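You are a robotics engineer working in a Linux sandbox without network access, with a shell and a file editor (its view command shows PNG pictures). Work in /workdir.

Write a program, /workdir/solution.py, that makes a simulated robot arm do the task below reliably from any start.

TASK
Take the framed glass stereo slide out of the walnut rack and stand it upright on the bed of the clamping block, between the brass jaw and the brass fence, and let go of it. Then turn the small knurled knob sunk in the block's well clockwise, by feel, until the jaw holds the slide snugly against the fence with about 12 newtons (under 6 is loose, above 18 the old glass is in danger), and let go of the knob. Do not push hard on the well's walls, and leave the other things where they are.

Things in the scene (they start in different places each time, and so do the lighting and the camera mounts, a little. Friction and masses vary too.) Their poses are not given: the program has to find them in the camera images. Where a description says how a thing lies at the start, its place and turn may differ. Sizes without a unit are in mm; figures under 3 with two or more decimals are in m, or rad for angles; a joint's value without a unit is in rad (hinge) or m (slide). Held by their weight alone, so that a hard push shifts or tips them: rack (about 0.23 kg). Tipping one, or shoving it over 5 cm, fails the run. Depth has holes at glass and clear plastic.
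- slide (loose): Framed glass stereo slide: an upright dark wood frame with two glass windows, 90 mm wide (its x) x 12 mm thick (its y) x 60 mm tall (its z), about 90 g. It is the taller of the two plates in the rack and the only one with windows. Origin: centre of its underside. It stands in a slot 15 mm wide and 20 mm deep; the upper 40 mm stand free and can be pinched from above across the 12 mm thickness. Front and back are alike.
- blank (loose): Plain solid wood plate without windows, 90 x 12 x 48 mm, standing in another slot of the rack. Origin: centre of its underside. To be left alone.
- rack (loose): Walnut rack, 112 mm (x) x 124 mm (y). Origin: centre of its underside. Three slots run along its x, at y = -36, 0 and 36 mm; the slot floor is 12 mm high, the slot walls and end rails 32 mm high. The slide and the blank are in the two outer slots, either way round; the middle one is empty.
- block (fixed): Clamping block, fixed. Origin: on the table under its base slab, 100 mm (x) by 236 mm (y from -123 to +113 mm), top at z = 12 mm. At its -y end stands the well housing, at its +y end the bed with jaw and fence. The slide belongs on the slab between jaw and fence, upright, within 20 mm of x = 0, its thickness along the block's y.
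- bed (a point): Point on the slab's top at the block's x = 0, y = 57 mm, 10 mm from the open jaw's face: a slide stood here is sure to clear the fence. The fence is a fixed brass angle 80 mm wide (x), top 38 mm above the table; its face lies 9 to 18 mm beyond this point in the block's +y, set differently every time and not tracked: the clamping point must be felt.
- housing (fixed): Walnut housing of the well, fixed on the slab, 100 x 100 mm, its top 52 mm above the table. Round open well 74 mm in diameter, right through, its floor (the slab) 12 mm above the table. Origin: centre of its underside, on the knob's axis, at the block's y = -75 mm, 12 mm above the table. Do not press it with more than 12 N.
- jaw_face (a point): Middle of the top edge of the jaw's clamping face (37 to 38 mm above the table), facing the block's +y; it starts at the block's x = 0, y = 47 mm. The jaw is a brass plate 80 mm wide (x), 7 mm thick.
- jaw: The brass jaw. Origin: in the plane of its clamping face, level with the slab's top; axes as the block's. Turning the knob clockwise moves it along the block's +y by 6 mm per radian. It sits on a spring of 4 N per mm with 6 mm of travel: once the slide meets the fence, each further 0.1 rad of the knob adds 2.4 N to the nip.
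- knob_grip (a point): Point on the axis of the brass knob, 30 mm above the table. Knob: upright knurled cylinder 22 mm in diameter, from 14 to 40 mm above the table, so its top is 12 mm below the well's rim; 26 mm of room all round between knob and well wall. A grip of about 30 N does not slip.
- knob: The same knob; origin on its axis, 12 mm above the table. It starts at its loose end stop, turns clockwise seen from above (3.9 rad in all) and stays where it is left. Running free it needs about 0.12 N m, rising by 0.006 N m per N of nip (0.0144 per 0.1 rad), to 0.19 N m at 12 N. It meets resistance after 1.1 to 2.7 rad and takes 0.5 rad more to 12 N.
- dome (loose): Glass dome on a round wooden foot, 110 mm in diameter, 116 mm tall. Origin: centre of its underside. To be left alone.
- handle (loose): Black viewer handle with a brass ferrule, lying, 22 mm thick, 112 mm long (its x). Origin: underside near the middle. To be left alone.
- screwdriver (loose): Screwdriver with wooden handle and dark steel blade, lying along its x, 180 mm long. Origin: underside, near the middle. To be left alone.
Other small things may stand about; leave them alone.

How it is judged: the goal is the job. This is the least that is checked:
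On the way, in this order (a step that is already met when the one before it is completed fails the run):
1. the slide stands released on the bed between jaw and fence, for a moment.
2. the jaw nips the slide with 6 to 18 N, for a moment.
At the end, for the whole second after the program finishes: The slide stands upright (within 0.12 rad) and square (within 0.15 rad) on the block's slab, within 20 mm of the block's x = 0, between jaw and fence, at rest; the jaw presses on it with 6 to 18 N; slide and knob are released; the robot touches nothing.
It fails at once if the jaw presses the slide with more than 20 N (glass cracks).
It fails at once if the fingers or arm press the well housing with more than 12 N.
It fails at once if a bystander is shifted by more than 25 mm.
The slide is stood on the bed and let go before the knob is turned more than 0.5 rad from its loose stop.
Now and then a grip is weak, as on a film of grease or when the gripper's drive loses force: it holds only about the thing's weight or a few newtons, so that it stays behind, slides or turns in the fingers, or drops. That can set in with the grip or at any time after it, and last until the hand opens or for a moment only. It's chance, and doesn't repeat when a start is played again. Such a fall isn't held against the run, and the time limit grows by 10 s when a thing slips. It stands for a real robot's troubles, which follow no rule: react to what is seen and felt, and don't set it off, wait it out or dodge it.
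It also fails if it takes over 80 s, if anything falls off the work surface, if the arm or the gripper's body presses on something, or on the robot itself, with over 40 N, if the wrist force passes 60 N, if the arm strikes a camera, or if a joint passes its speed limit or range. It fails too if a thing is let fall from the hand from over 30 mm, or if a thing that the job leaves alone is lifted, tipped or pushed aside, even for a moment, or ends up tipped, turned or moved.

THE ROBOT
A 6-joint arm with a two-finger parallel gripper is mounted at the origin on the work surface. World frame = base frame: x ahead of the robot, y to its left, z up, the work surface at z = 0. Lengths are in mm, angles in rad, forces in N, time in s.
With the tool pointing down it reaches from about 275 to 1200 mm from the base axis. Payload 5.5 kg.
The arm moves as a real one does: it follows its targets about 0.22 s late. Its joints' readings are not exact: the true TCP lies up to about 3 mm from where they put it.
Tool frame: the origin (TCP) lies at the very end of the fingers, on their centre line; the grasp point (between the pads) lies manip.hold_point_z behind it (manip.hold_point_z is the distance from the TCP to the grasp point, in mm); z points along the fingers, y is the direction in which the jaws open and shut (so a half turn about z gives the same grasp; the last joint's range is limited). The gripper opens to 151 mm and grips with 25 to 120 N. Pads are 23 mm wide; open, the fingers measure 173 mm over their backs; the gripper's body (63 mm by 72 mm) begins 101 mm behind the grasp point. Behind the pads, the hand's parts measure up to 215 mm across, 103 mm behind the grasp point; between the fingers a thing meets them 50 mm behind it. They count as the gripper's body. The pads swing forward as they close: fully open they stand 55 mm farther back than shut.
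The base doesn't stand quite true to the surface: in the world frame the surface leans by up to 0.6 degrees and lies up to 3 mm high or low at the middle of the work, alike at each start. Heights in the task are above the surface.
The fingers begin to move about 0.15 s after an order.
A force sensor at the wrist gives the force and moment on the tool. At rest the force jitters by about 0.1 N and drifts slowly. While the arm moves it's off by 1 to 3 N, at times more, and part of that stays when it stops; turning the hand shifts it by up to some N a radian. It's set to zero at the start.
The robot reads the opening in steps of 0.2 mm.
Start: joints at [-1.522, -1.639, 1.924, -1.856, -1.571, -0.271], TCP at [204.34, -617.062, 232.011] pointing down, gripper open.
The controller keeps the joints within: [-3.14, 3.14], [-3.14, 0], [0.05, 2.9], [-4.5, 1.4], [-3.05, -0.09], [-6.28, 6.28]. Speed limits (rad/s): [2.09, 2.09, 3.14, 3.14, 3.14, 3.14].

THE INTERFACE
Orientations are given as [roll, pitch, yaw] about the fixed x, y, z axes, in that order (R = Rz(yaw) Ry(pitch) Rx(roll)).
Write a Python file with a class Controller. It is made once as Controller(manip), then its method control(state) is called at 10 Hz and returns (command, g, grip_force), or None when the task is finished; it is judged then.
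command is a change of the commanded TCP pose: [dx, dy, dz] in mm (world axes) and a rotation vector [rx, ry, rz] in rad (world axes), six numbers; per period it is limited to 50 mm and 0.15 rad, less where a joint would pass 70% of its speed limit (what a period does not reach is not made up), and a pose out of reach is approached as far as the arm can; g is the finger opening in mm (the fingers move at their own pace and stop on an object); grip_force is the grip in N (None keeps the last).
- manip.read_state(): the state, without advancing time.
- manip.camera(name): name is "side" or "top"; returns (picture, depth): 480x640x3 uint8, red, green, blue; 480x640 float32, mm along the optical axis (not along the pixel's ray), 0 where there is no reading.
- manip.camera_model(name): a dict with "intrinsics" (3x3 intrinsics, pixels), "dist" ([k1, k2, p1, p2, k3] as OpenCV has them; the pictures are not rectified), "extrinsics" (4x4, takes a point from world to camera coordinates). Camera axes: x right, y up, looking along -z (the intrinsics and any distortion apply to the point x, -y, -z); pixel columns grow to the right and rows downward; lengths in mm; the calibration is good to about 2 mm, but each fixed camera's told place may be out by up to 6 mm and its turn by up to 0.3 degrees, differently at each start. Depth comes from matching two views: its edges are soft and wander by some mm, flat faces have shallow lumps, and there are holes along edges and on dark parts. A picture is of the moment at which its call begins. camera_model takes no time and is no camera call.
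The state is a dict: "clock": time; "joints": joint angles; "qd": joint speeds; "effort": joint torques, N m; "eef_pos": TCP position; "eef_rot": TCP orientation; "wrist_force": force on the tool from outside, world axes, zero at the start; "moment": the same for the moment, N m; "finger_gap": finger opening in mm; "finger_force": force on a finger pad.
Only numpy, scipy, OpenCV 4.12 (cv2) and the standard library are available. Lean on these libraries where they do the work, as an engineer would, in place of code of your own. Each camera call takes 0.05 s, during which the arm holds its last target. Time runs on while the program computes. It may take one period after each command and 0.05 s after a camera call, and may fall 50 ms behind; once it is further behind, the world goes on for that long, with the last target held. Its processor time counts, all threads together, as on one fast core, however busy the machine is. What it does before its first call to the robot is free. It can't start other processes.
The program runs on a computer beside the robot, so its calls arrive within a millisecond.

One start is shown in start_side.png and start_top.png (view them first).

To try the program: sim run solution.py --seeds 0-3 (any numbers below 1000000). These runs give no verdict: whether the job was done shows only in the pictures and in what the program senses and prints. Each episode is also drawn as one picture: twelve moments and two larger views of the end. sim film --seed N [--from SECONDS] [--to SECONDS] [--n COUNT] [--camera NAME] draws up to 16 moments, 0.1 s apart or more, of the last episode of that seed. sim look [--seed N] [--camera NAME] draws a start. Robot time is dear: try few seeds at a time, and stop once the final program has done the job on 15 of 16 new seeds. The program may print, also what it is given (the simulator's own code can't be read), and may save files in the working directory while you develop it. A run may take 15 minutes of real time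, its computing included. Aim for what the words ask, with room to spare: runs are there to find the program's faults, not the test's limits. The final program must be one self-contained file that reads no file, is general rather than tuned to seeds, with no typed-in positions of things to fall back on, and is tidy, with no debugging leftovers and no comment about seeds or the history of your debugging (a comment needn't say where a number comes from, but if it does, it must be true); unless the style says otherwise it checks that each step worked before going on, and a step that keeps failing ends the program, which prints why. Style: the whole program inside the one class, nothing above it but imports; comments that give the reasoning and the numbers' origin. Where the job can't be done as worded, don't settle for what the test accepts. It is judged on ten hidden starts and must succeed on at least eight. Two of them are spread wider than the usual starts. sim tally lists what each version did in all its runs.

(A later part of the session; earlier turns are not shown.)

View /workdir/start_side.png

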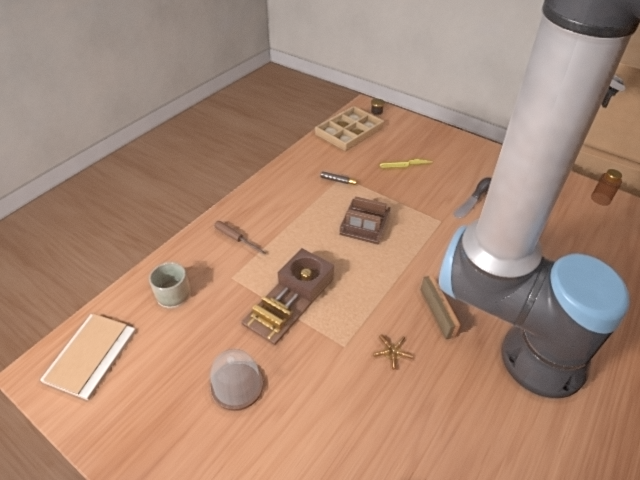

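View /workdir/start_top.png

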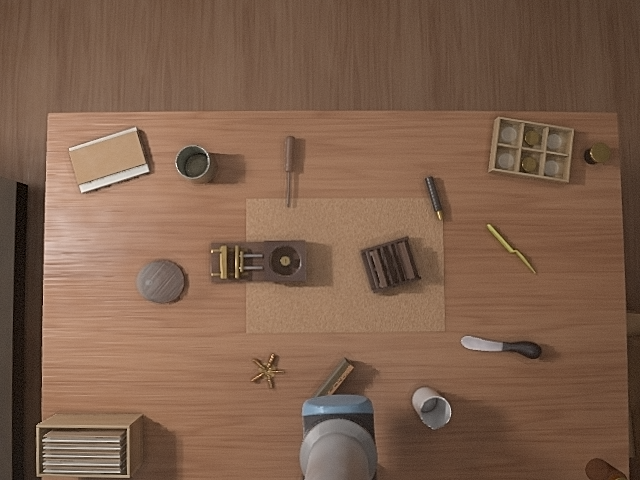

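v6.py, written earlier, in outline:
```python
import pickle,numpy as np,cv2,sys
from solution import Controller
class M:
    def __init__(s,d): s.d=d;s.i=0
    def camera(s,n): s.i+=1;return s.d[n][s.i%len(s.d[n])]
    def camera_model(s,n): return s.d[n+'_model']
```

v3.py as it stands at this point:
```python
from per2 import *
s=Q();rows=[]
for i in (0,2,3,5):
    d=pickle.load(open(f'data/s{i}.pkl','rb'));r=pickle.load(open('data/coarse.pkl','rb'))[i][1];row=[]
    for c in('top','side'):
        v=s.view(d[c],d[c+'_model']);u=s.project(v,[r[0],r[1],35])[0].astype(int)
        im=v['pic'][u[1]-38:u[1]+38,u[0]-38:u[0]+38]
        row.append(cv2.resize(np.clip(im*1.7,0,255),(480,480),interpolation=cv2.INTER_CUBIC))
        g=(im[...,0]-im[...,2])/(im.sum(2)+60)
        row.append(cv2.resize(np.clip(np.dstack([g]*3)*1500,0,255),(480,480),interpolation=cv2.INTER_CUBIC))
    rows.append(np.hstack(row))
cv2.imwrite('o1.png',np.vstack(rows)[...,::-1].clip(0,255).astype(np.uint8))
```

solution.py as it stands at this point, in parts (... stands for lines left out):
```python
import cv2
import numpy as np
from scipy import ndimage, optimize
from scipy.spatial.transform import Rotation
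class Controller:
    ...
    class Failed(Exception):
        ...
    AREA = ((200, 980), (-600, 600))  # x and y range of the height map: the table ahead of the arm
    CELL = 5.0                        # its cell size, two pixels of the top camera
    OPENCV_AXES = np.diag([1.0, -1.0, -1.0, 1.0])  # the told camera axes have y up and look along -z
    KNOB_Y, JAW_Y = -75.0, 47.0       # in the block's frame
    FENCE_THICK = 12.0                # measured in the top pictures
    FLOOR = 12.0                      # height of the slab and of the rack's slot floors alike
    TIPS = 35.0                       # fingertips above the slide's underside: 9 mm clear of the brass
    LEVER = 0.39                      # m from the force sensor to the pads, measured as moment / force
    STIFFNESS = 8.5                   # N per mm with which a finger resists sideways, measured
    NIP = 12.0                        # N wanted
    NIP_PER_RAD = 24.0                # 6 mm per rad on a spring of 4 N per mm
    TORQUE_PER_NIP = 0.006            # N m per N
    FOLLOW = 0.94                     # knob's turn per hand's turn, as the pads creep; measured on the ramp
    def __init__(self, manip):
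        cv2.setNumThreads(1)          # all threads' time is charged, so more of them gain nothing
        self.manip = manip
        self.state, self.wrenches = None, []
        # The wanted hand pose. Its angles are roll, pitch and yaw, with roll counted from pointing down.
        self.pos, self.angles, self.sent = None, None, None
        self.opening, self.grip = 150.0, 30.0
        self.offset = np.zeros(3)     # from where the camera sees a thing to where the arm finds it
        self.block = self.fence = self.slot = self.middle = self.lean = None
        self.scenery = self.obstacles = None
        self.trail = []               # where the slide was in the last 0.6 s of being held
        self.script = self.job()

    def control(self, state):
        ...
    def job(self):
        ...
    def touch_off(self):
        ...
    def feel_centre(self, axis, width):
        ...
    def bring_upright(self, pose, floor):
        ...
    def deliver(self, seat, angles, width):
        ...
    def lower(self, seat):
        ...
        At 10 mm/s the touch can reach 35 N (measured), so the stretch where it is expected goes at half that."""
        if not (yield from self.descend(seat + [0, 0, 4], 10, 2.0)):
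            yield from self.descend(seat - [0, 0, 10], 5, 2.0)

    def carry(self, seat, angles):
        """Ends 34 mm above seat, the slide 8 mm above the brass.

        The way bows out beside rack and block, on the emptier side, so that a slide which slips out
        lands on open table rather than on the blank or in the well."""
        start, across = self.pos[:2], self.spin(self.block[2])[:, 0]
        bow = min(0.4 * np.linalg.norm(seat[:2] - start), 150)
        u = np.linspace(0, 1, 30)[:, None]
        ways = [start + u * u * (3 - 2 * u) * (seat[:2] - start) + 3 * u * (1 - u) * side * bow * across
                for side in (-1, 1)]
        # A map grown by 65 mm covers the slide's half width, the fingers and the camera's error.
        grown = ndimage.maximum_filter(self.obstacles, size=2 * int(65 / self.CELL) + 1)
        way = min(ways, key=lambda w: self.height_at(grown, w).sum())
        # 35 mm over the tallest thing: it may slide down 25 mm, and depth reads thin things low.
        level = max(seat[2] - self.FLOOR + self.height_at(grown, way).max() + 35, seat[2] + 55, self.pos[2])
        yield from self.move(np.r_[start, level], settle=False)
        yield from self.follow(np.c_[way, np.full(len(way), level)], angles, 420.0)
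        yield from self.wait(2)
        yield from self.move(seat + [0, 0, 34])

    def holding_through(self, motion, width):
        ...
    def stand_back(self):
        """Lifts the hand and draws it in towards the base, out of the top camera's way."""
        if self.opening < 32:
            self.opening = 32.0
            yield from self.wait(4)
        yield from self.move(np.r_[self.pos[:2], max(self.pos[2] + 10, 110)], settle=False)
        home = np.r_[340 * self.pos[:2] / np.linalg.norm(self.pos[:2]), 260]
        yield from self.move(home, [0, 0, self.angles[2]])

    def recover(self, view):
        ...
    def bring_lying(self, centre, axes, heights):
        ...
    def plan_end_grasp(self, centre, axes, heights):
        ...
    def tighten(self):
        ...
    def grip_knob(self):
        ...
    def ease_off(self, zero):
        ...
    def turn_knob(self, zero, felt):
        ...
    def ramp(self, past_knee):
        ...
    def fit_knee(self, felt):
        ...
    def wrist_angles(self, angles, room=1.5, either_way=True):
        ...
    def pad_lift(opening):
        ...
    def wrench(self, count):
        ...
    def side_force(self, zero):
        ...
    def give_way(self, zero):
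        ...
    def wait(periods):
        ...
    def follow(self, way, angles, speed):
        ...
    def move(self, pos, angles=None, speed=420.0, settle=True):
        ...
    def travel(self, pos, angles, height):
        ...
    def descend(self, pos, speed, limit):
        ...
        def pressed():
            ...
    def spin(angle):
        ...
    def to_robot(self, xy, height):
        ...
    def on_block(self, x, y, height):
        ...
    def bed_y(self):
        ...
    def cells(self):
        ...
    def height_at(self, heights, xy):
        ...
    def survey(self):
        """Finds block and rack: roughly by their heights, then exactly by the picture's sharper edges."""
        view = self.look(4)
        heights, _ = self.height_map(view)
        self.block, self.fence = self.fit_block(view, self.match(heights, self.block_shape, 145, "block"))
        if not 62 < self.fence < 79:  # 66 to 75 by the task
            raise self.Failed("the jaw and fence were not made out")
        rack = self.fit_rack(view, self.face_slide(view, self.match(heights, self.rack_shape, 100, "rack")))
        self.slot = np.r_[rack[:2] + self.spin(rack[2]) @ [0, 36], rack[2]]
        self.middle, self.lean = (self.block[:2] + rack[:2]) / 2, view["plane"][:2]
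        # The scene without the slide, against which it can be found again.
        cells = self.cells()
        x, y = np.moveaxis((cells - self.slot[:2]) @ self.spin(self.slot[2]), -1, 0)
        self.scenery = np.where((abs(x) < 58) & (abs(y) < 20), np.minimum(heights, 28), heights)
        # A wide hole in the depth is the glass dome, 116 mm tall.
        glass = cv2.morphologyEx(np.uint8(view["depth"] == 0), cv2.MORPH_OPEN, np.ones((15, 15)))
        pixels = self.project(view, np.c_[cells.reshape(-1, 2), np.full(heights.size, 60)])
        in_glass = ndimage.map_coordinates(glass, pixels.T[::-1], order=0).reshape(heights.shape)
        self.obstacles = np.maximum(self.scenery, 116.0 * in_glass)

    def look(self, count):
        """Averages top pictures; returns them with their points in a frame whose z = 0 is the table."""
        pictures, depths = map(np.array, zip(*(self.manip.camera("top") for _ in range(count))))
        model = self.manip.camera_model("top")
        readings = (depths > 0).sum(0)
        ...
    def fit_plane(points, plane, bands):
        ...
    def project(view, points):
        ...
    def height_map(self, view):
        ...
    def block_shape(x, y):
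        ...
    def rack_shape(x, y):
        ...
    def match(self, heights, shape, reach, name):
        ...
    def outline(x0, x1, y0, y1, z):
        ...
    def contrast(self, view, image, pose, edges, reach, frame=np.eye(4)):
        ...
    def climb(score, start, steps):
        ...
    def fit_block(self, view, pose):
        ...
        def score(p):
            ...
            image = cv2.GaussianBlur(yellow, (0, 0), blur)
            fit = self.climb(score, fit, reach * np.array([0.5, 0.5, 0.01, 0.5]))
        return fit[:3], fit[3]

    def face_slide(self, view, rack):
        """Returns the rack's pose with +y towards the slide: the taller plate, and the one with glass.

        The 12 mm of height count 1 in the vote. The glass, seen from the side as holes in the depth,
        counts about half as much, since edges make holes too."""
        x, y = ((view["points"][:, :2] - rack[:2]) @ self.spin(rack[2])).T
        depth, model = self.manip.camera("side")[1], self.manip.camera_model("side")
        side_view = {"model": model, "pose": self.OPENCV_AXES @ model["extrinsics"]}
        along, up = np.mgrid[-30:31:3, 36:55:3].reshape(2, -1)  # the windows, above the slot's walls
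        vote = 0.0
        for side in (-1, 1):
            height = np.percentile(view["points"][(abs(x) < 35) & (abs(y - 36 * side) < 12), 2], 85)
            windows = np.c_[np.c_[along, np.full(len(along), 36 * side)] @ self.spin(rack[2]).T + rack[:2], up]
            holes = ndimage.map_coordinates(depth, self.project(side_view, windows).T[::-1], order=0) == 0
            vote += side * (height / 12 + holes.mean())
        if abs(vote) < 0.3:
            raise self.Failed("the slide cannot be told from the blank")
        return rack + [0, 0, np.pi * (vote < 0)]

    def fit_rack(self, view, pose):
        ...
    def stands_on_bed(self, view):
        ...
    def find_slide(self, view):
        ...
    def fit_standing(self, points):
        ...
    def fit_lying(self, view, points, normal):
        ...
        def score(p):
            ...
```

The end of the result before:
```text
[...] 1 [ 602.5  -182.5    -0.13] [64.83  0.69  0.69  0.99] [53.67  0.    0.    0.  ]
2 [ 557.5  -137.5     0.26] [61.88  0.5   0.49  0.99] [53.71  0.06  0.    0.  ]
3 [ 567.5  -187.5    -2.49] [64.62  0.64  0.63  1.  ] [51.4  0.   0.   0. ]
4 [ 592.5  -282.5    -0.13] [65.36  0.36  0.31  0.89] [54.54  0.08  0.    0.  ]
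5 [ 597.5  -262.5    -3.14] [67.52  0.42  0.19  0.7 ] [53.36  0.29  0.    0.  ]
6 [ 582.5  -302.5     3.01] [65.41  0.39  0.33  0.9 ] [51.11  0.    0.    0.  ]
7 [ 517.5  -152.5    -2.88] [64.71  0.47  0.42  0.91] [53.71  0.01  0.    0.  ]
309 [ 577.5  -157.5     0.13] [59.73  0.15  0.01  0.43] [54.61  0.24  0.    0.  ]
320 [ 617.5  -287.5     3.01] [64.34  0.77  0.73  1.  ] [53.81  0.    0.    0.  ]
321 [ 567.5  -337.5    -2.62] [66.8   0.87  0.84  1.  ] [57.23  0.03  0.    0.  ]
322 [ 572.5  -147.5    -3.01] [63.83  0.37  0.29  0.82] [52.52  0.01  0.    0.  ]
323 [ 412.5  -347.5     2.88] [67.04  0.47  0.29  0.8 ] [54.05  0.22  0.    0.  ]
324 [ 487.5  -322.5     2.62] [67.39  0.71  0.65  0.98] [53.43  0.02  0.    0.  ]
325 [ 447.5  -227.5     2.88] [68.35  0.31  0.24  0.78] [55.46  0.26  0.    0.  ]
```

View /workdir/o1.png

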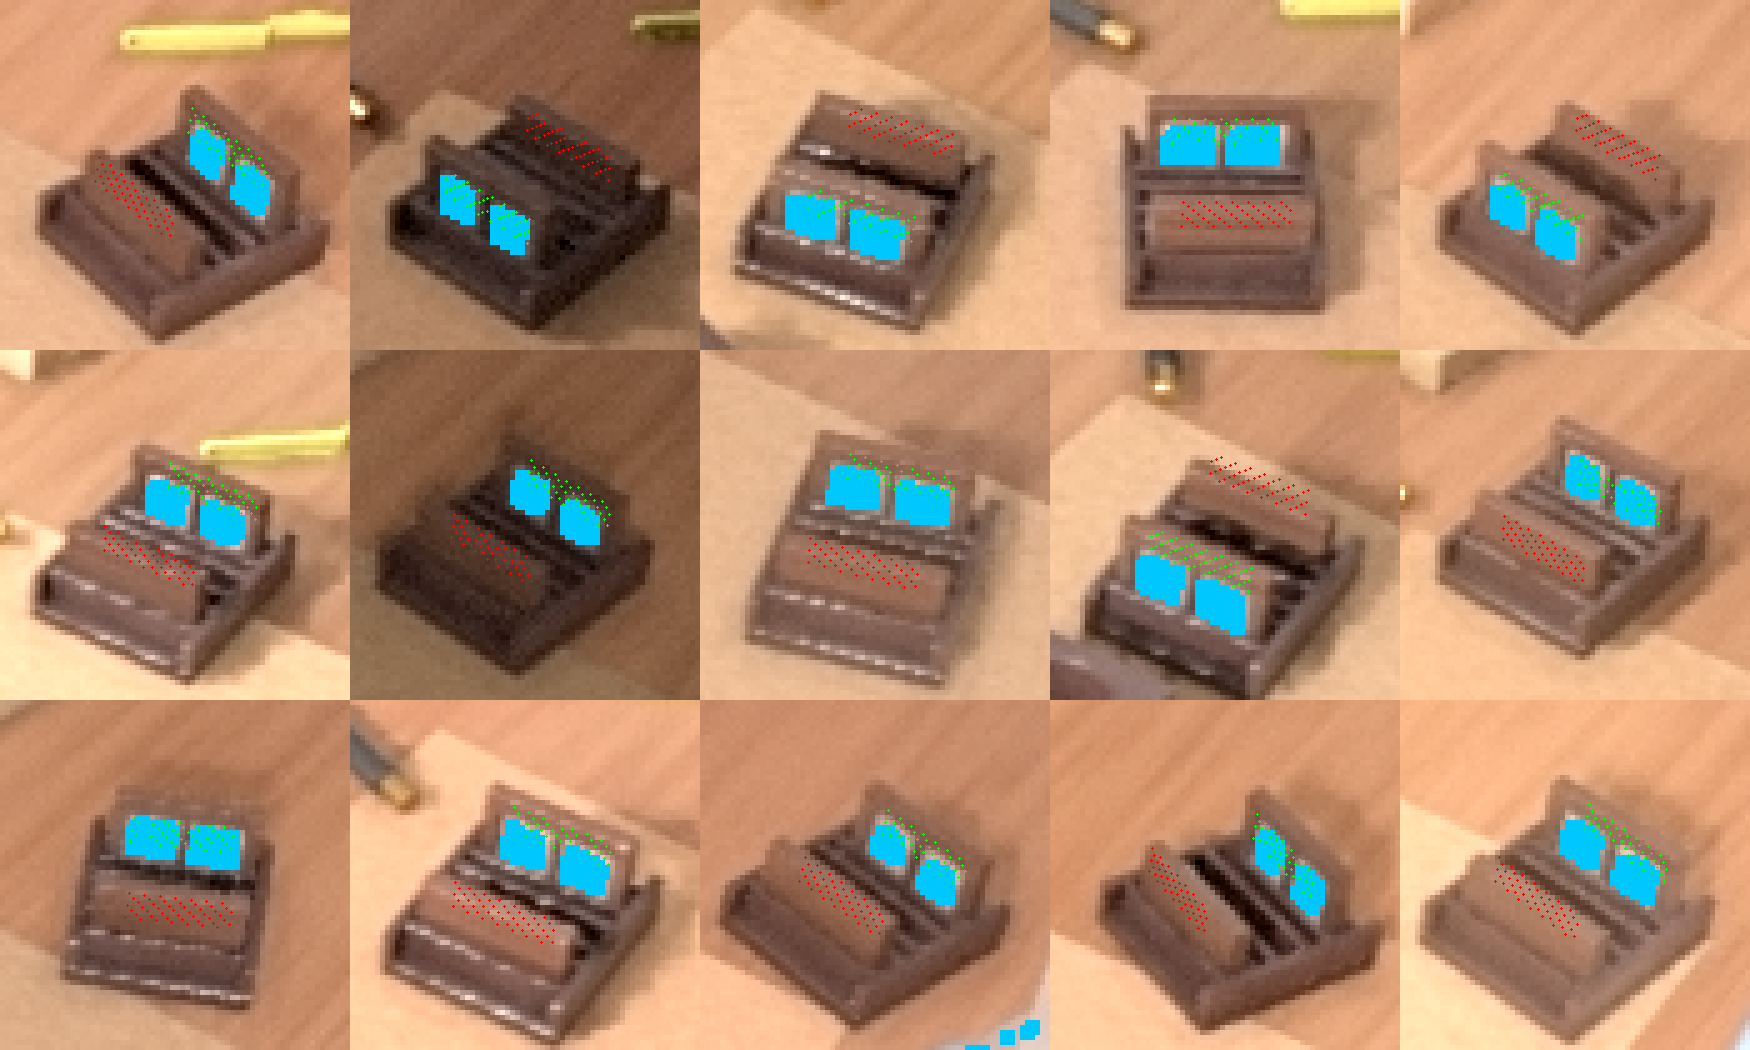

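```bash
cd /workdir; python3 - <<'E'
t=open('solution.py').read()
def sub(a,b,new):
    global t
    i=t.index(a);j=t.index(b,i);t=t[:i]+new+t[j:]
def rep(a,b):
    global t
    assert t.count(a)==1,a;t=t.replace(a,b)
sub("        The 12 mm of height count 1","        if abs(vote)",'''        The 12 mm of height count 1 in the vote, but depth may show as little as 5 of them (measured).
        Glass seen from the side at the one plate and not at the other counts up to 2."""
        x, y = ((view["points"][:, :2] - rack[:2]) @ self.spin(rack[2])).T
        (picture, depth), model = self.manip.camera("side"), self.manip.camera_model("side")
        side_view = {"model": model, "pose": self.OPENCV_AXES @ model["extrinsics"]}
        # Glass is grey and gives no depth; the holes along edges are brown and thin.
        glass = ndimage.binary_opening((depth == 0) & (picture[..., 2] > 0.8 * picture[..., 0]), np.ones((3, 3)))
        from_glass = np.minimum(ndimage.distance_transform_edt(~glass), 12)  # pixels; the plates are 15 or more apart
        along, up = np.mgrid[-30:31:3, 33:52:3].reshape(2, -1)  # the windows, above the slot's walls
        vote = 0.0
        for side in (-1, 1):
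            height = np.percentile(view["points"][(abs(x) < 35) & (abs(y - 36 * side) < 12), 2], 85)
            windows = np.c_[np.c_[along, np.full(len(along), 36 * side)] @ self.spin(rack[2]).T + rack[:2], up]
            distance = ndimage.map_coordinates(from_glass, self.project(side_view, windows).T[::-1], mode="nearest", order=0)
            vote += side * (height / 12 - distance.mean() / 6)
''')
rep('''            distance = ndimage.map_coordinates(from_glass, self.project(side_view, windows).T[::-1], mode="nearest", order=0)
''','''            distance = ndimage.map_coordinates(from_glass, self.project(side_view, windows).T[::-1], order=0)
''')
sub("        The way bows out","        start, across",'''        The way bows out beside rack and block, on the side farther from bystanders, and is taken at
        a moderate pace, so that a slide which slips out lands on open table and does not skid far."""
''')
rep('''        # A map grown by 65 mm''','''        way = max(ways, key=lambda w: self.height_at(self.room, w[4:-4]).min())
        # A map grown by 65 mm''')
rep("        way = min(ways, key=lambda w: self.height_at(grown, w).sum())\n","")
rep("angles, 420.0)\n        yield from self.wait(2)","angles, 280.0)\n        yield from self.wait(2)")
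rep("self.scenery = self.obstacles = None","self.scenery = self.obstacles = self.room = None")
rep('''116.0 * in_glass)
''','''116.0 * in_glass)
        # How far each cell is from a bystander: anything over 10 mm tall that is not block or rack.
        bystanders = self.obstacles > 10
        for pose, half_size in ((self.block, (70, 145)), (rack, (80, 85))):
            bystanders &= np.any(abs((cells - pose[:2]) @ self.spin(pose[2])) > half_size, axis=-1)
        self.room = ndimage.distance_transform_edt(~bystanders) * self.CELL
''')
open('solution.py','w').write(t)
E
sed -i "s/'obstacles',/'obstacles','room',/" wrap.txt
cat > v9.py <<'E'
from v6 import *
import solution,re
src=open('solution.py').read().replace("        if abs(vote) < 0.3:","        print('vote %.2f'%vote,end=' ')\n        if abs(vote) < 0.3:");ns={};exec(src,ns)
np.set_printoptions(suppress=True,precision=2);ims=[]
for i in list(range(8))+[309]+list(range(320,326)):
    d=pickle.load(open(f'data/s{i}.pkl','rb'));c=ns['Controller'](M(d));c.survey();v=c.look(4);print(i,c.slot,c.block,round(c.fence,1))
    def crop(pose,boxes,centre):
        u=c.project(v,[np.r_[pose[:2]+c.spin(pose[2])@centre,40]])[0].astype(int);o=cv2.resize(np.clip(v['picture'][u[1]-30:u[1]+30,u[0]-30:u[0]+30,::-1]*1.4,0,255).astype(np.uint8),None,fx=5,fy=5,interpolation=cv2.INTER_CUBIC)
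        for b in boxes:
            e=c.outline(*b)
            for q in c.project(v,np.c_[e[:,:2]@c.spin(pose[2]).T+pose[:2],e[:,2]]): cv2.circle(o,tuple(((q-u+30.5)*5).astype(int)),1,(0,255,0),-1)
        return o
    ims.append(np.hstack([crop(c.slot,[(-45,45,-6,6,72)],[0,-25]),crop(c.block,[(-40,40,40,47,38),(-40,40,c.fence,c.fence+12,38)],[0,60])]))
cv2.imwrite('o1.png',np.vstack([np.hstack(ims[i:i+3]) for i in range(0,15,3)]))
E
python3 v9.py; awk 'length>120{print FILENAME": "FNR}' solution.py
```

View /workdir/o1.png

```text
vote 2.99 0 [ 516.22 -277.19    2.82] [546.7  172.85  -0.34] 74.0
vote 2.89 1 [ 602.54 -141.85   -0.14] [631.79 155.25   0.31] 66.5
vote 2.59 2 [ 551.85 -100.78    0.23] [560.47 143.86  -0.29] 71.1
vote 2.87 3 [ 589.09 -211.4    -2.51] [501.82 132.4    0.05] 67.0
vote 2.74 4 [ 597.32 -241.69   -0.18] [559.7   26.18  -0.3 ] 70.8
vote 2.46 5 [ 598.71 -291.33   -3.14] [653.94 132.73  -0.15] 74.6
vote 2.86 6 [ 577.63 -333.95    3.  ] [623.12  68.62  -0.09] 66.9
vote 2.65 7 [ 527.39 -186.03   -2.85] [569.24 227.58  -0.19] 69.5
vote 2.01 309 [ 574.79 -116.72    0.1 ] [574.36  85.79   0.08] 66.9
vote 2.81 320 [ 615.25 -322.35    3.06] [547.84 216.94   0.1 ] 72.0
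vote 2.53 321 [ 584.97 -363.55   -2.71] [449.    99.22   0.15] 74.0
vote 2.61 322 [ 574.11 -180.84   -3.04] [525.79 177.6   -0.17] 73.2
vote 2.78 323 [ 402.3  -375.66    2.84] [444.94  74.01   0.17] 69.5
vote 3.09 324 [ 468.45 -348.72    2.66] [560.48  71.9   -0.13] 74.3
vote 2.77 325 [ 441.49 -258.47    2.96] [622.33  72.44   0.09] 70.5
```

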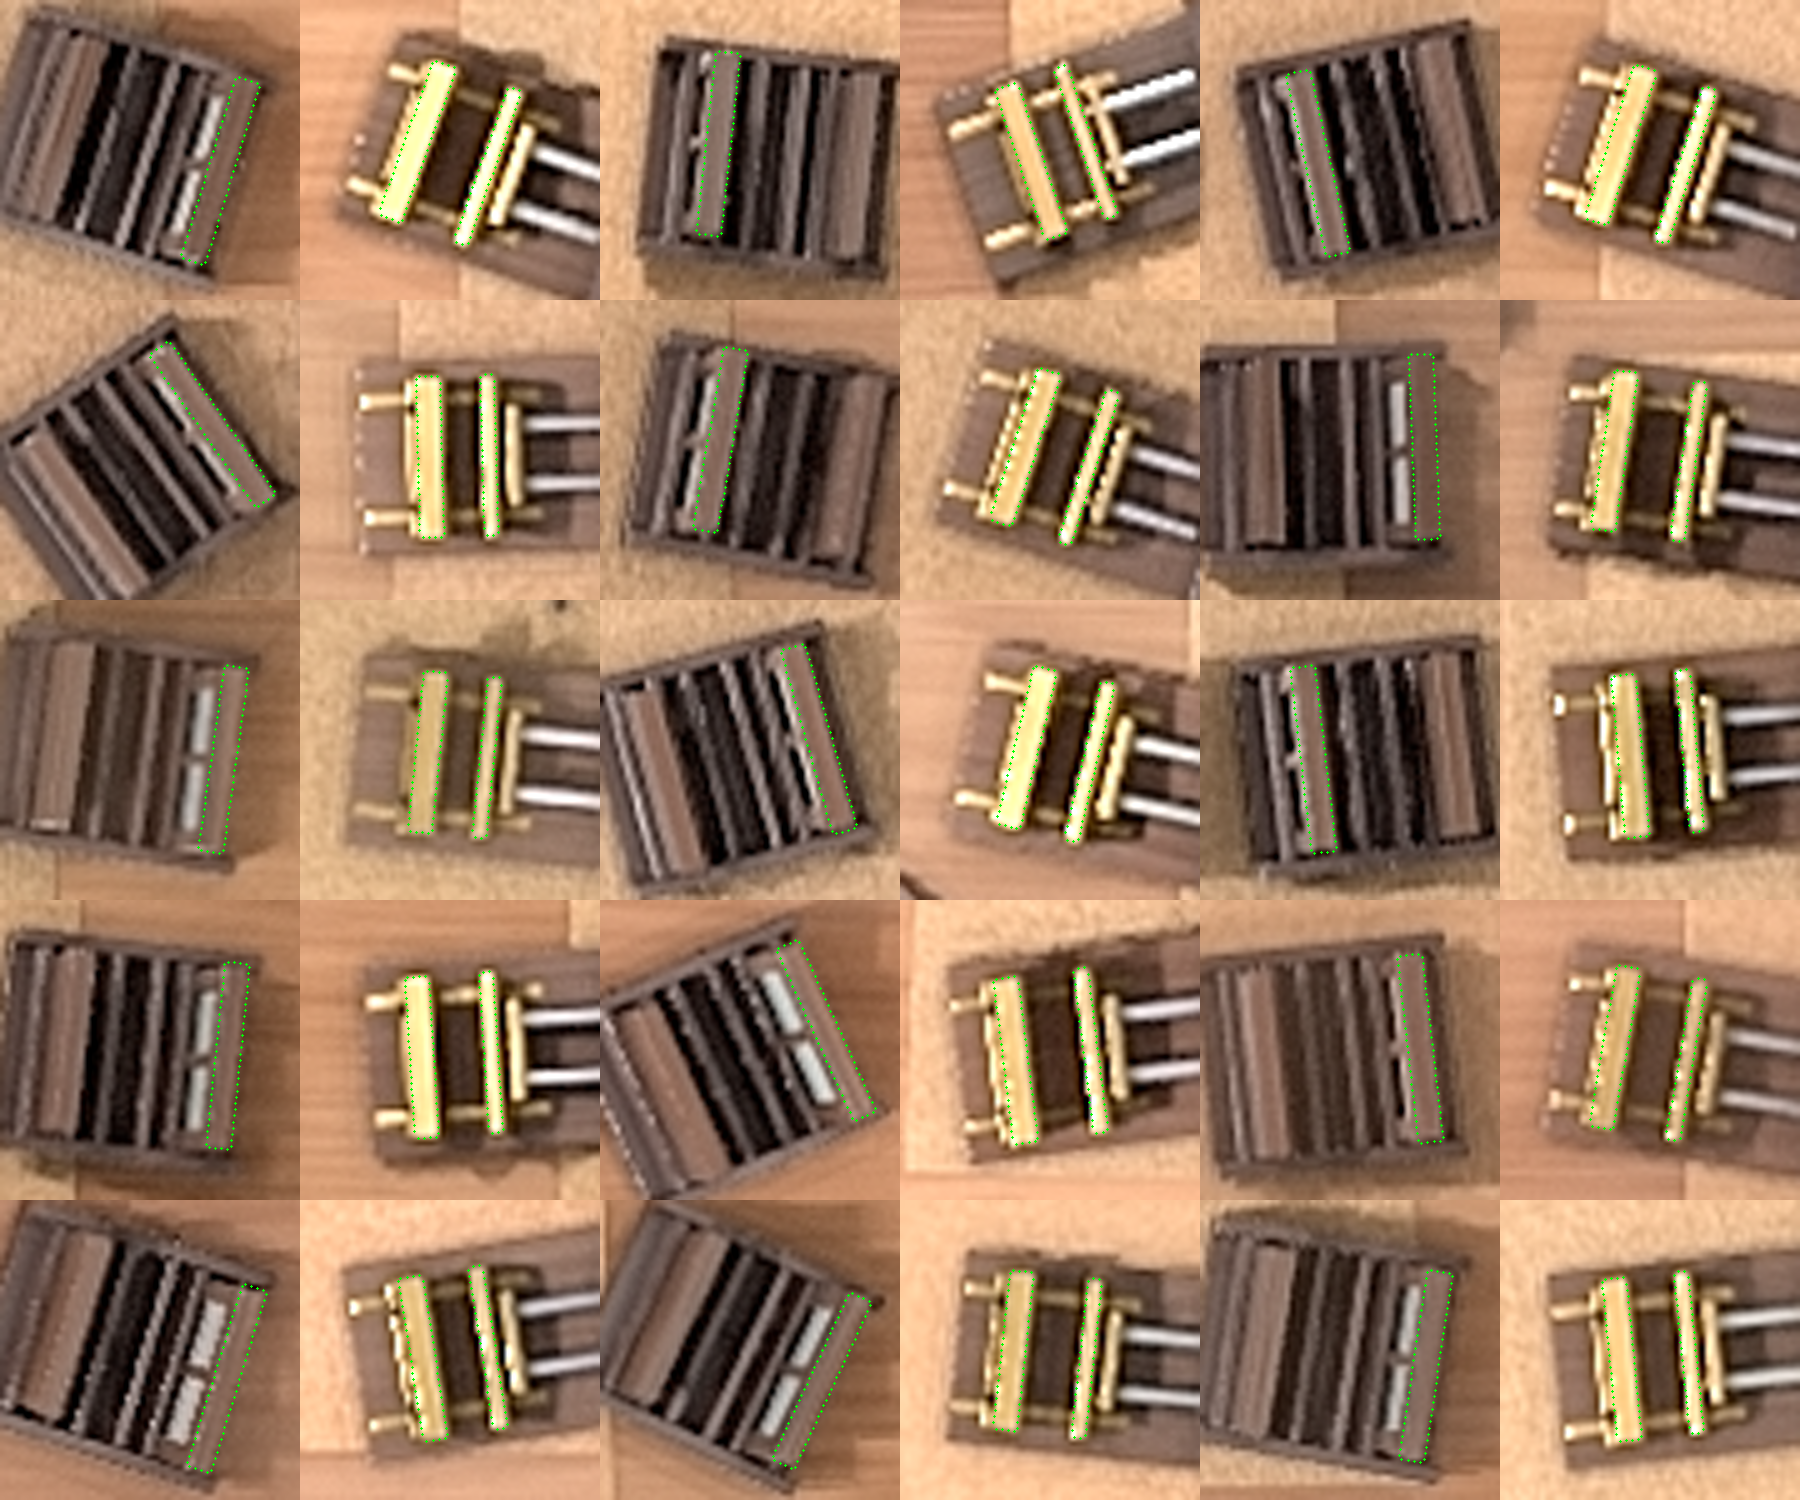

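```bash
cd /workdir; sed -i 's/np.r_\[340 \* self.pos\[:2\] \/ np.linalg.norm(self.pos\[:2\]), 260\]/np.r_[320 * self.pos[:2] \/ np.linalg.norm(self.pos[:2]), 340]  # the arm reaches in to 275 mm/' solution.py; grep -n "home =" solution.py
echo '{"132":["deliver",1.6,0.3,12.2]}' > cfg.json; cat solution.py wrap.txt > dev.py; sim run dev.py --seeds 3,309,323 | grep -v drawn; sim tally | tail -2
```

```text
196:        home = np.r_[320 * self.pos[:2] / np.linalg.norm(self.pos[:2]), 340]  # the arm reaches in to 275 mm
seed 3: ran (63.03 s, 0.97 s of it while the program computed)
  peaks (forces smoothed over 0.04 s; joint_speed as a share of its limit): {'wrist_N': 17.31, 'joint_speed': 0.51}
  printed:
    data/log_c481ea
    0.0 job; 1.1 touch_off; block [501.82 132.4    0.05] 67.0 slot [ 589.09 -211.4    -2.51] off [-0.72  4.75  0.  ]
    16.2 bring_upright; 21.8 deliver; The slide is not in the fingers.
    seated [122.22 -98.57  72.81]
    24.0 stand_back; slide [684.8   68.51   6.  ] [-0.98 -0.18  0.    0.    0.    1.   -0.18  0.98  0.  ] held [array([663.97, -90.86])]
    The slide has fallen over; standing it up.
    26.7 bring_lying; 36.1 deliver; seated [ 0.11  0.07 -0.06]
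    45.2 stand_back; 47.4 tighten; 52.3 grip_knob; 53.9 turn_knob; Resistance after 1.25 rad (camera: 1.33); the torque shows a nip of 11.8 N.
    59.4 tighten; 61.7 end; 
seed 309: ran (46.58 s, 0.98 s of it while the program computed)
  peaks (forces smoothed over 0.04 s; joint_speed as a share of its limit): {'wrist_N': 12.78, 'joint_speed': 0.45}
  printed:
    data/log_e1e9c4
    0.0 job; 1.3 touch_off; block [574.36  85.79   0.08] 66.9 slot [ 574.79 -116.72    0.1 ] off [-8.56  5.52  0.  ]
    14.9 bring_upright; 20.1 deliver; seated [-0.04 -0.    0.71]
    28.9 stand_back; 31.2 tighten; 35.7 grip_knob; 37.3 turn_knob; Resistance after 1.39 rad (camera: 1.31); the torque shows a nip of 12.5 N.
    43.1 tighten; 45.3 end; 
seed 323: ran (49.85 s, 0.95 s of it while the program computed)
  peaks (forces smoothed over 0.04 s; joint_speed as a share of its limit): {'wrist_N': 14.2, 'joint_speed': 0.53}
  printed:
    data/log_8199cc
    0.0 job; 1.2 touch_off; block [444.94  74.01   0.17] 69.5 slot [ 402.3  -375.66    2.84] off [-1.66  4.85  0.  ]
    16.1 bring_upright; 22.0 deliver; seated [-0.03  0.01  2.7 ]
    31.4 stand_back; 33.5 tighten; 37.9 grip_knob; 39.5 turn_knob; Resistance after 1.74 rad (camera: 1.76); the torque shows a nip of 11.7 N.
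    46.2 tighten; 48.5 end; 
3 run
version 16, dev.py: 3 runs, on seeds 3,309,323; peak wrist force 17 N, highest fall 57 mm, largest shift of a thing to be left alone 2 mm
The program as it stands hasn't run.
```

```bash
cd /workdir; mkdir -p ends; md5sum solution.py; for r in 400-403 404-407; do sim run solution.py --seeds $r | grep -v drawn; cp pics/film_*_4??.png ends/; done
```

```text
d45502eb0bb45ea88241e4919f9d6868  solution.py
seed 400: ran (50.85 s, 0.85 s of it while the program computed)
  peaks (forces smoothed over 0.04 s; joint_speed as a share of its limit): {'wrist_N': 13.69, 'joint_speed': 0.53}
  printed:
    Resistance after 1.94 rad (camera: 1.99); the torque shows a nip of 11.0 N.
seed 401: ran (49.48 s, 0.88 s of it while the program computed)
  peaks (forces smoothed over 0.04 s; joint_speed as a share of its limit): {'wrist_N': 9.68, 'joint_speed': 0.45}
  printed:
    Resistance after 1.49 rad (camera: 1.55); the torque shows a nip of 10.6 N.
seed 402: ran (50.56 s, 0.96 s of it while the program computed)
  peaks (forces smoothed over 0.04 s; joint_speed as a share of its limit): {'wrist_N': 10.92, 'joint_speed': 0.4}
  printed:
    Resistance after 1.93 rad (camera: 1.89); the torque shows a nip of 11.6 N.
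seed 403: ran (49.21 s, 1.01 s of it while the program computed)
  peaks (forces smoothed over 0.04 s; joint_speed as a share of its limit): {'wrist_N': 13.87, 'joint_speed': 0.54}
  printed:
    Resistance after 1.47 rad (camera: 1.61); the torque shows a nip of 12.2 N.
4 run
seed 404: ran (49.33 s, 0.92 s of it while the program computed)
  peaks (forces smoothed over 0.04 s; joint_speed as a share of its limit): {'wrist_N': 11.33, 'joint_speed': 0.44}
  printed:
    Resistance after 1.28 rad (camera: 1.24); the torque shows a nip of 12.3 N.
seed 405: ran (45.67 s, 0.87 s of it while the program computed)
  peaks (forces smoothed over 0.04 s; joint_speed as a share of its limit): {'wrist_N': 11.79, 'joint_speed': 0.49}
  printed:
    Resistance after 1.15 rad (camera: 1.09); the torque shows a nip of 11.4 N.
seed 406: ran (49.23 s, 0.93 s of it while the program computed)
  peaks (forces smoothed over 0.04 s; joint_speed as a share of its limit): {'wrist_N': 13.99, 'joint_speed': 0.53}
  printed:
    Resistance after 1.75 rad (camera: 1.66); the torque shows a nip of 11.7 N.
seed 407: ran (48.94 s, 0.94 s of it while the program computed)
  peaks (forces smoothed over 0.04 s; joint_speed as a share of its limit): {'wrist_N': 14.16, 'joint_speed': 0.49}
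  printed:
    Resistance after 1.75 rad (camera: 1.74); the torque shows a nip of 10.4 N.
4 run
```

```bash
cd /workdir; for r in 408-411 412-415; do sim run solution.py --seeds $r | grep -v drawn; cp pics/film_*_4??.png ends/; done; sim tally | tail -1; md5sum solution.py; python3 - <<'E'
import cv2,glob,numpy as np
ims=[]
for s in range(400,416):
    im=cv2.imread(glob.glob(f'ends/film_*_{s}.png')[0])[675:,600:][150:370,170:430]
    im=cv2.resize(im,None,fx=1.8,fy=1.8,interpolation=cv2.INTER_CUBIC);im=np.clip(im*(135/im.mean()),0,255).astype(np.uint8);cv2.putText(im,str(s),(5,22),0,.7,(255,255,255),2);ims.append(im)
cv2.imwrite('o1.png',np.vstack([np.hstack(ims[i:i+4]) for i in range(0,16,4)]))
E
sed -n '262,470p' solution.py
```

View /workdir/o1.png

```text
seed 408: ran (49.67 s, 0.77 s of it while the program computed)
  peaks (forces smoothed over 0.04 s; joint_speed as a share of its limit): {'wrist_N': 10.77, 'joint_speed': 0.39}
  printed:
    Resistance after 1.57 rad (camera: 1.61); the torque shows a nip of 11.7 N.
seed 409: ran (50.68 s, 0.88 s of it while the program computed)
  peaks (forces smoothed over 0.04 s; joint_speed as a share of its limit): {'wrist_N': 12.93, 'joint_speed': 0.59}
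  printed:
    Resistance after 2.49 rad (camera: 2.53); the torque shows a nip of 11.2 N.
seed 410: ran (51.9 s, 0.8 s of it while the program computed)
  peaks (forces smoothed over 0.04 s; joint_speed as a share of its limit): {'wrist_N': 12.15, 'joint_speed': 0.49}
  printed:
    Resistance after 2.10 rad (camera: 2.16); the torque shows a nip of 11.4 N.
seed 411: ran (48.68 s, 0.78 s of it while the program computed)
  peaks (forces smoothed over 0.04 s; joint_speed as a share of its limit): {'wrist_N': 12.43, 'joint_speed': 0.55}
  printed:
    Resistance after 1.61 rad (camera: 1.63); the torque shows a nip of 11.7 N.
4 run
seed 412: ran (47.47 s, 1.07 s of it while the program computed)
  peaks (forces smoothed over 0.04 s; joint_speed as a share of its limit): {'wrist_N': 12.83, 'joint_speed': 0.51}
  printed:
    Resistance after 1.48 rad (camera: 1.44); the torque shows a nip of 12.6 N.
seed 413: ran (48.38 s, 0.88 s of it while the program computed)
  peaks (forces smoothed over 0.04 s; joint_speed as a share of its limit): {'wrist_N': 13.29, 'joint_speed': 0.41}
  printed:
    Resistance after 1.31 rad (camera: 1.26); the torque shows a nip of 11.2 N.
seed 414: ran (49.48 s, 0.98 s of it while the program computed)
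  peaks (forces smoothed over 0.04 s; joint_speed as a share of its limit): {'wrist_N': 13.7, 'joint_speed': 0.51}
  printed:
    Resistance after 1.55 rad (camera: 1.49); the torque shows a nip of 13.5 N.
seed 415: ran (51.09 s, 1.09 s of it while the program computed)
  peaks (forces smoothed over 0.04 s; joint_speed as a share of its limit): {'wrist_N': 12.25, 'joint_speed': 0.48}
  printed:
    Resistance after 1.92 rad (camera: 2.01); the torque shows a nip of 11.2 N.
4 run
version 17, solution.py as it stands: 16 runs, on seeds 400-415; peak wrist force 14 N, highest fall 0 mm, largest shift of a thing to be left alone 3 mm
d45502eb0bb45ea88241e4919f9d6868  solution.py
                points = tips + side * axes[:, 0] - back * approach - half * over
                below = self.height_at(heights, points[:, :2] + self.offset[:2])
                clear = np.all((below < 8) | (points[:, 2] > below - 2))
                # The wrist, some 400 mm behind the tips, must stay outside the arm's inner reach.
                if clear and approach[2] < -0.62 and np.linalg.norm((tips - 400 * approach)[:2]) > 300:
                    return np.c_[over, np.cross(approach, over), approach], tips
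            axes *= [-1, 1, -1]
        raise self.Failed("the slide lies where the hand has no room to take it")

    # ------------------------------------------------------------------ the knob

    def tighten(self):
        # Opened to 33 mm, the fingers have 5.5 mm to the knob and 7 mm to the well's wall. Their tips
        # go to 25 mm: 15 mm on the knurl, 13 mm above the floor. The last joint needs the knob's whole
        # 3.9 rad ahead of it.
        self.opening, self.grip = 33.0, 35.0
        yield from self.travel(self.on_block(0, self.KNOB_Y, 62), self.wrist_angles([0, 0, self.block[2]], 4.2), 110)
        if (yield from self.descend(self.on_block(0, self.KNOB_Y, 25), 25, 3.0)):
            yield from self.move(self.pos + [0, 0, 60])
            raise self.Failed("the fingers met something on the way into the well")
        felt, outcome = [], None
        for _ in range(5):
            zero = yield from self.grip_knob()
            # After a plain slip the knob is where it was last felt to turn. After readings that do not
            # add up its angle is unknown, so the nip is taken off and felt for anew.
            if outcome == "unclear":
                yield from self.ease_off(zero)
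                felt = []
            outcome = yield from self.turn_knob(zero, felt)
            self.opening = 33.0
            yield from self.wait(4)
            if outcome == "snug":
                break
            print("The knob is not snug yet (%s); taking a new grip." % outcome)
            yield from self.move(self.pos, self.angles + [0, 0, max(self.state["joints"][5] - 2.0, 0)])
        yield from self.move(self.pos + [0, 0, 40], speed=60, settle=False)
        yield from self.move(self.pos + [0, 0, 60])
        if outcome != "snug":
            raise self.Failed("five grips did not bring the knob to a snug nip")

    def grip_knob(self):
        """Closes on the knob, letting it centre the hand; returns the sensor's reading when free."""
        yield from self.wait(4)
        zero = self.wrench(6)
        for self.opening in (27, 24, 22, 21, 20, 19) + (10,) * 6:
            yield
            self.give_way(zero)
        if self.state["finger_gap"] < 15:
            raise self.Failed("the fingers found no knob in the well")
        return zero

    def ease_off(self, zero):
        """Turns back 1.4 rad, or to the loose stop, which leaves a free run before any nip."""
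        for _ in range(20):
            self.angles[2] += 0.07
            yield
            self.give_way(zero)
            if self.state["moment"][2] - zero[5] < -0.28:  # more than any nip that the glass survives
                self.angles[2] -= 0.2
                break
        yield from self.wait(5)

    def turn_knob(self, zero, felt):
        """Turns clockwise to 0.5 rad past the start of the resistance, adding (angle, torque) to felt.

        One torque reading is only good to 0.007 N m (measured), over 1 N of nip, and the free-running
        torque varies. The knee of the whole curve is far better known, and is found well before the
        arm, 0.22 s late, has to stop. Returns "snug", "slipped" or "unclear"."""
        seen = (self.fence - self.JAW_Y - 12) / 6  # the knee that the camera predicts, as a check only
        # After a slip the knob may have run on by up to 0.1 rad before the fingers opened.
        before = felt[-1][0] + 0.05 if felt else 0.0
        joint, yaw = self.state["joints"][5], self.angles[2]
        free, knee = self.fit_knee(felt)
        resting = 0
        while resting < 8:
            ordered = before + self.FOLLOW * (yaw - self.angles[2])
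            step = np.clip(knee + self.NIP / self.NIP_PER_RAD - ordered, 0, 0.04)
            resting = resting + 1 if step < 0.015 else 0
            self.angles[2] -= step
            yield
            self.give_way(zero)
            turned, torque = self.state["joints"][5] - joint, self.state["moment"][2] - zero[5]
            angle = before + self.FOLLOW * turned
            if angle > seen + 1.0 or np.linalg.norm(self.side_force(zero)) > 20:
                return "unclear"
            if turned > 0.06:  # by then the pads have wound up
                if torque < free + self.ramp(angle - knee) - 0.045:  # six times the noise
                    return "slipped"
                felt.append((angle, torque))
                free, knee = self.fit_knee(felt)
        # The angle says that the nip is right; the last torques have to agree.
        angles, torques = np.transpose(felt[-6:])
        nip = (np.mean(torques - free - self.ramp(angles - knee)) + self.ramp(angle - knee)) / self.TORQUE_PER_NIP
        print("Resistance after %.2f rad (camera: %.2f); the torque shows a nip of %.1f N." % (knee, seen, nip))
        return "snug" if abs(nip - self.NIP) < 4 else "unclear"

    def ramp(self, past_knee):
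        return self.TORQUE_PER_NIP * self.NIP_PER_RAD * np.maximum(past_knee, 0)

    def fit_knee(self, felt):
        """Fits a level stretch and then the known ramp; returns the level and the ramp's first angle.

        Only the last 1.3 rad count, as the sensor's zero drifts while the hand turns, and the first
        0.4 rad of them are taken as level: the free run is at least 1.1 rad, or 0.6 after ease_off."""
        if len(felt) < 4:
            return 0.12, 1.1
        angles, torques = np.transpose([pair for pair in felt if pair[0] > felt[-1][0] - 1.3])
        knees = np.arange(angles[0] + 0.4, max(angles[-1], angles[0] + 0.4) + 0.01, 0.005)
        levels = torques - self.ramp(angles - knees[:, None])
        best = levels.var(axis=1).argmin()
        return levels[best].mean(), knees[best]

    # ------------------------------------------------------------------ motion and touch

    def wrist_angles(self, angles, room=1.5, either_way=True):
        """The form of these hand angles nearest the present yaw that leaves room on the last joint.

        With either_way, the same grasp a half turn round counts too."""
        roll, pitch, yaw = angles
        roll = (roll + np.pi) % (2 * np.pi) - np.pi
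        forms = []
        for halves in range(-6, 7, 1 if either_way else 2):
            change = yaw + halves * np.pi - self.angles[2]
            if -5.0 < self.state["joints"][5] - change < 6.0 - room:
                forms.append((abs(change), (-1) ** halves * roll, (-1) ** halves * pitch, self.angles[2] + change))
        return np.array(min(forms)[1:])

    @staticmethod
    def pad_lift(opening):
        """How far the pads stand behind the TCP: an arc through 55 mm at the full 151 mm."""
        return 79.3 - np.sqrt(79.3 ** 2 - (opening / 2) ** 2)

    def wrench(self, count):
        return np.mean(self.wrenches[-count:], axis=0)

    def side_force(self, zero):
        """Sideways force at the pads, from the moments: these stay quiet while the arm moves."""
        mx, my = self.state["moment"][:2] - zero[3:5]
        return np.array([-my, mx]) / self.LEVER

    def give_way(self, zero):
        """Moves with the force on the fingers; a side load on the knob would show as false torque.

        The gains take out about a third per period, at the measured 13 N/mm sideways and 48 N/mm up."""
        force = np.r_[self.side_force(zero), self.state["wrist_force"][2] - zero[2]]
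        self.pos = self.pos + np.clip(force * [0.025, 0.025, 0.008], -0.4, 0.4)

    @staticmethod
    def wait(periods):
        for _ in range(periods):
            yield

    def follow(self, way, angles, speed):
        """Runs along a list of points with ramped speed, turning the hand to angles on the way.

        420 mm/s and 1.3 rad/s keep within what the controller passes on in one period."""
        run = np.r_[0, np.cumsum(np.linalg.norm(np.diff(way, axis=0), axis=1) + 1e-9)]
        start, change = self.angles.copy(), np.asarray(angles) - self.angles
        cruise = int(np.ceil(10 * max(run[-1] / speed, np.linalg.norm(change) / 1.3, 0.3)))
        ramp = 5 if run[-1] > 150 or np.linalg.norm(change) > 1 else 3
        rate = np.convolve(np.ones(cruise), np.ones(ramp))
        for share in np.cumsum(rate) / rate.sum():
            self.pos = np.array([np.interp(share * run[-1], run, axis) for axis in way.T])
            self.angles = start + share * change
            yield

    def move(self, pos, angles=None, speed=420.0, settle=True):
        yield from self.follow(np.array([self.pos, pos]), self.angles if angles is None else angles, speed)
        if not settle:
            return
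        for _ in range(10):
            yield
            if np.abs(self.state["qd"]).max() < 0.02:
                break
        # Commands are relative, so once the arm is at rest, whatever the controller cut short is sent again.
        for resend in (False, True, False):
            if np.linalg.norm(self.state["eef_pos"] - self.pos) < 2.0:
                return
            if resend:
                self.sent = (np.array(self.state["eef_pos"]), Rotation.from_euler("xyz", self.state["eef_rot"]))
            yield from self.wait(5)
        raise self.Failed("the arm cannot reach its target")

    def travel(self, pos, angles, height):
        """Goes up, across at no less than height, and down. From high up it keeps above the dome."""
        if self.pos[2] < height - 1:
            yield from self.move(np.r_[self.pos[:2], height], settle=False)
        level = max(height, min(self.pos[2], 135))
        if level > pos[2] + 5:
            yield from self.move(np.r_[pos[:2], level], angles, settle=False)
        yield from self.move(pos, angles)

    def descend(self, pos, speed, limit):
        """Moves to pos unless the force passes limit; then rests just touching and returns True."""
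        zero = self.wrench(2)

        def pressed():
            return max(self.state["wrist_force"][2] - zero[2], np.linalg.norm(self.side_force(zero))) > limit

        catching_up = 0
        while catching_up < 6:
            way = pos - self.pos
            catching_up += np.linalg.norm(way) < speed / 10
            self.pos = self.pos + way * min(1.0, speed / 10 / max(np.linalg.norm(way), 1e-6))
            yield
            if pressed():
                touched = np.array(self.state["eef_pos"])
                self.pos = touched + [0, 0, 1.0]  # overshooting backwards stops the late arm sooner
                yield
```

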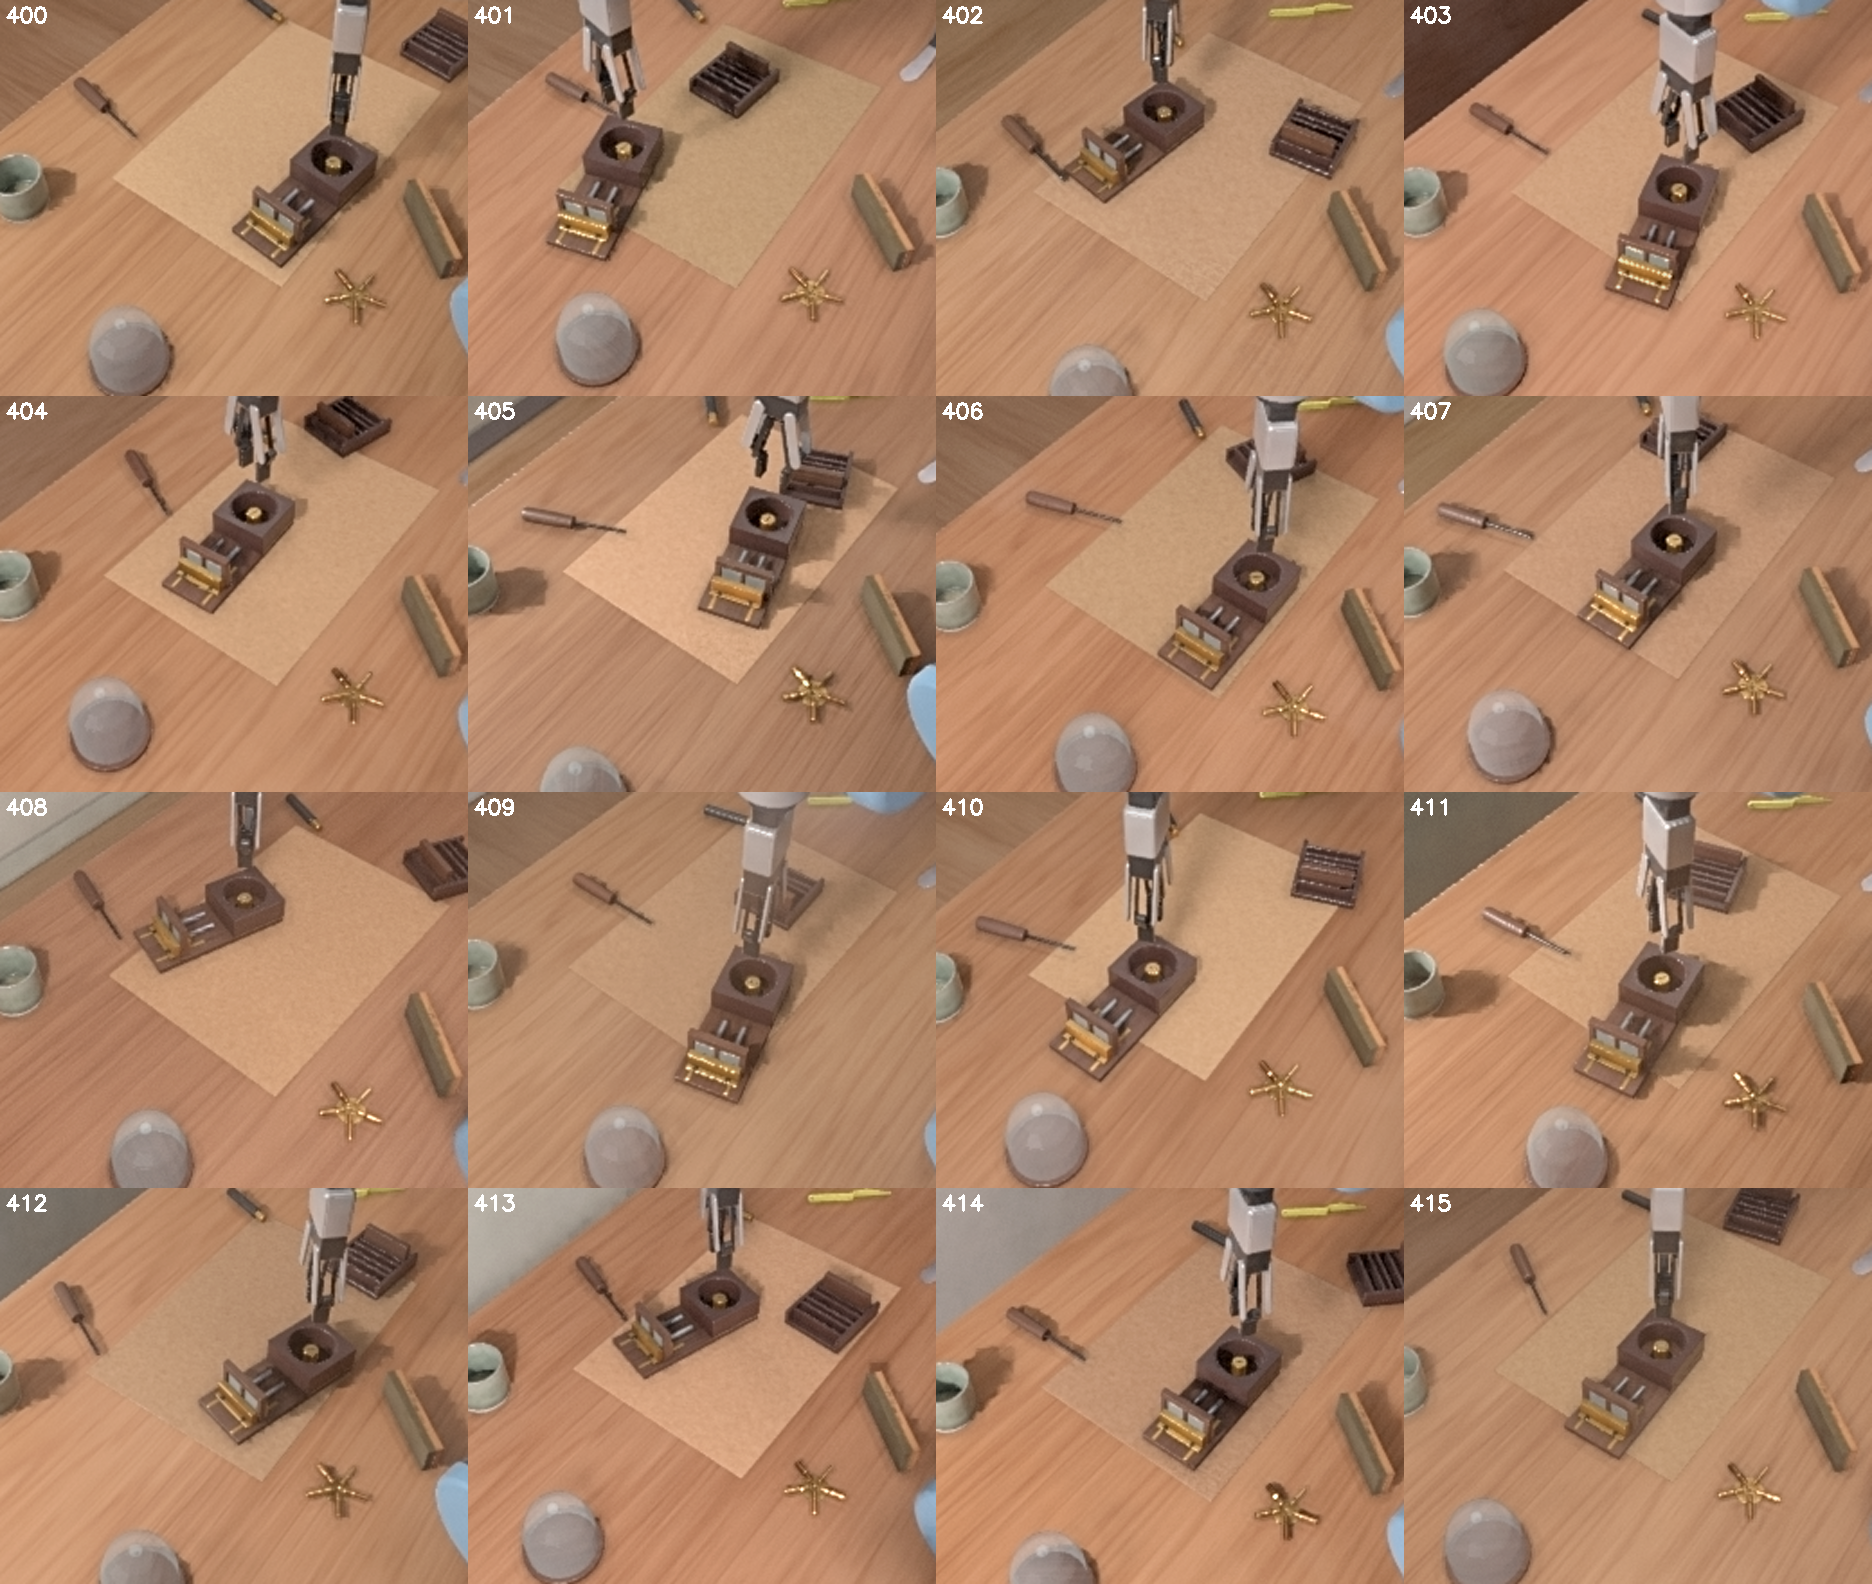

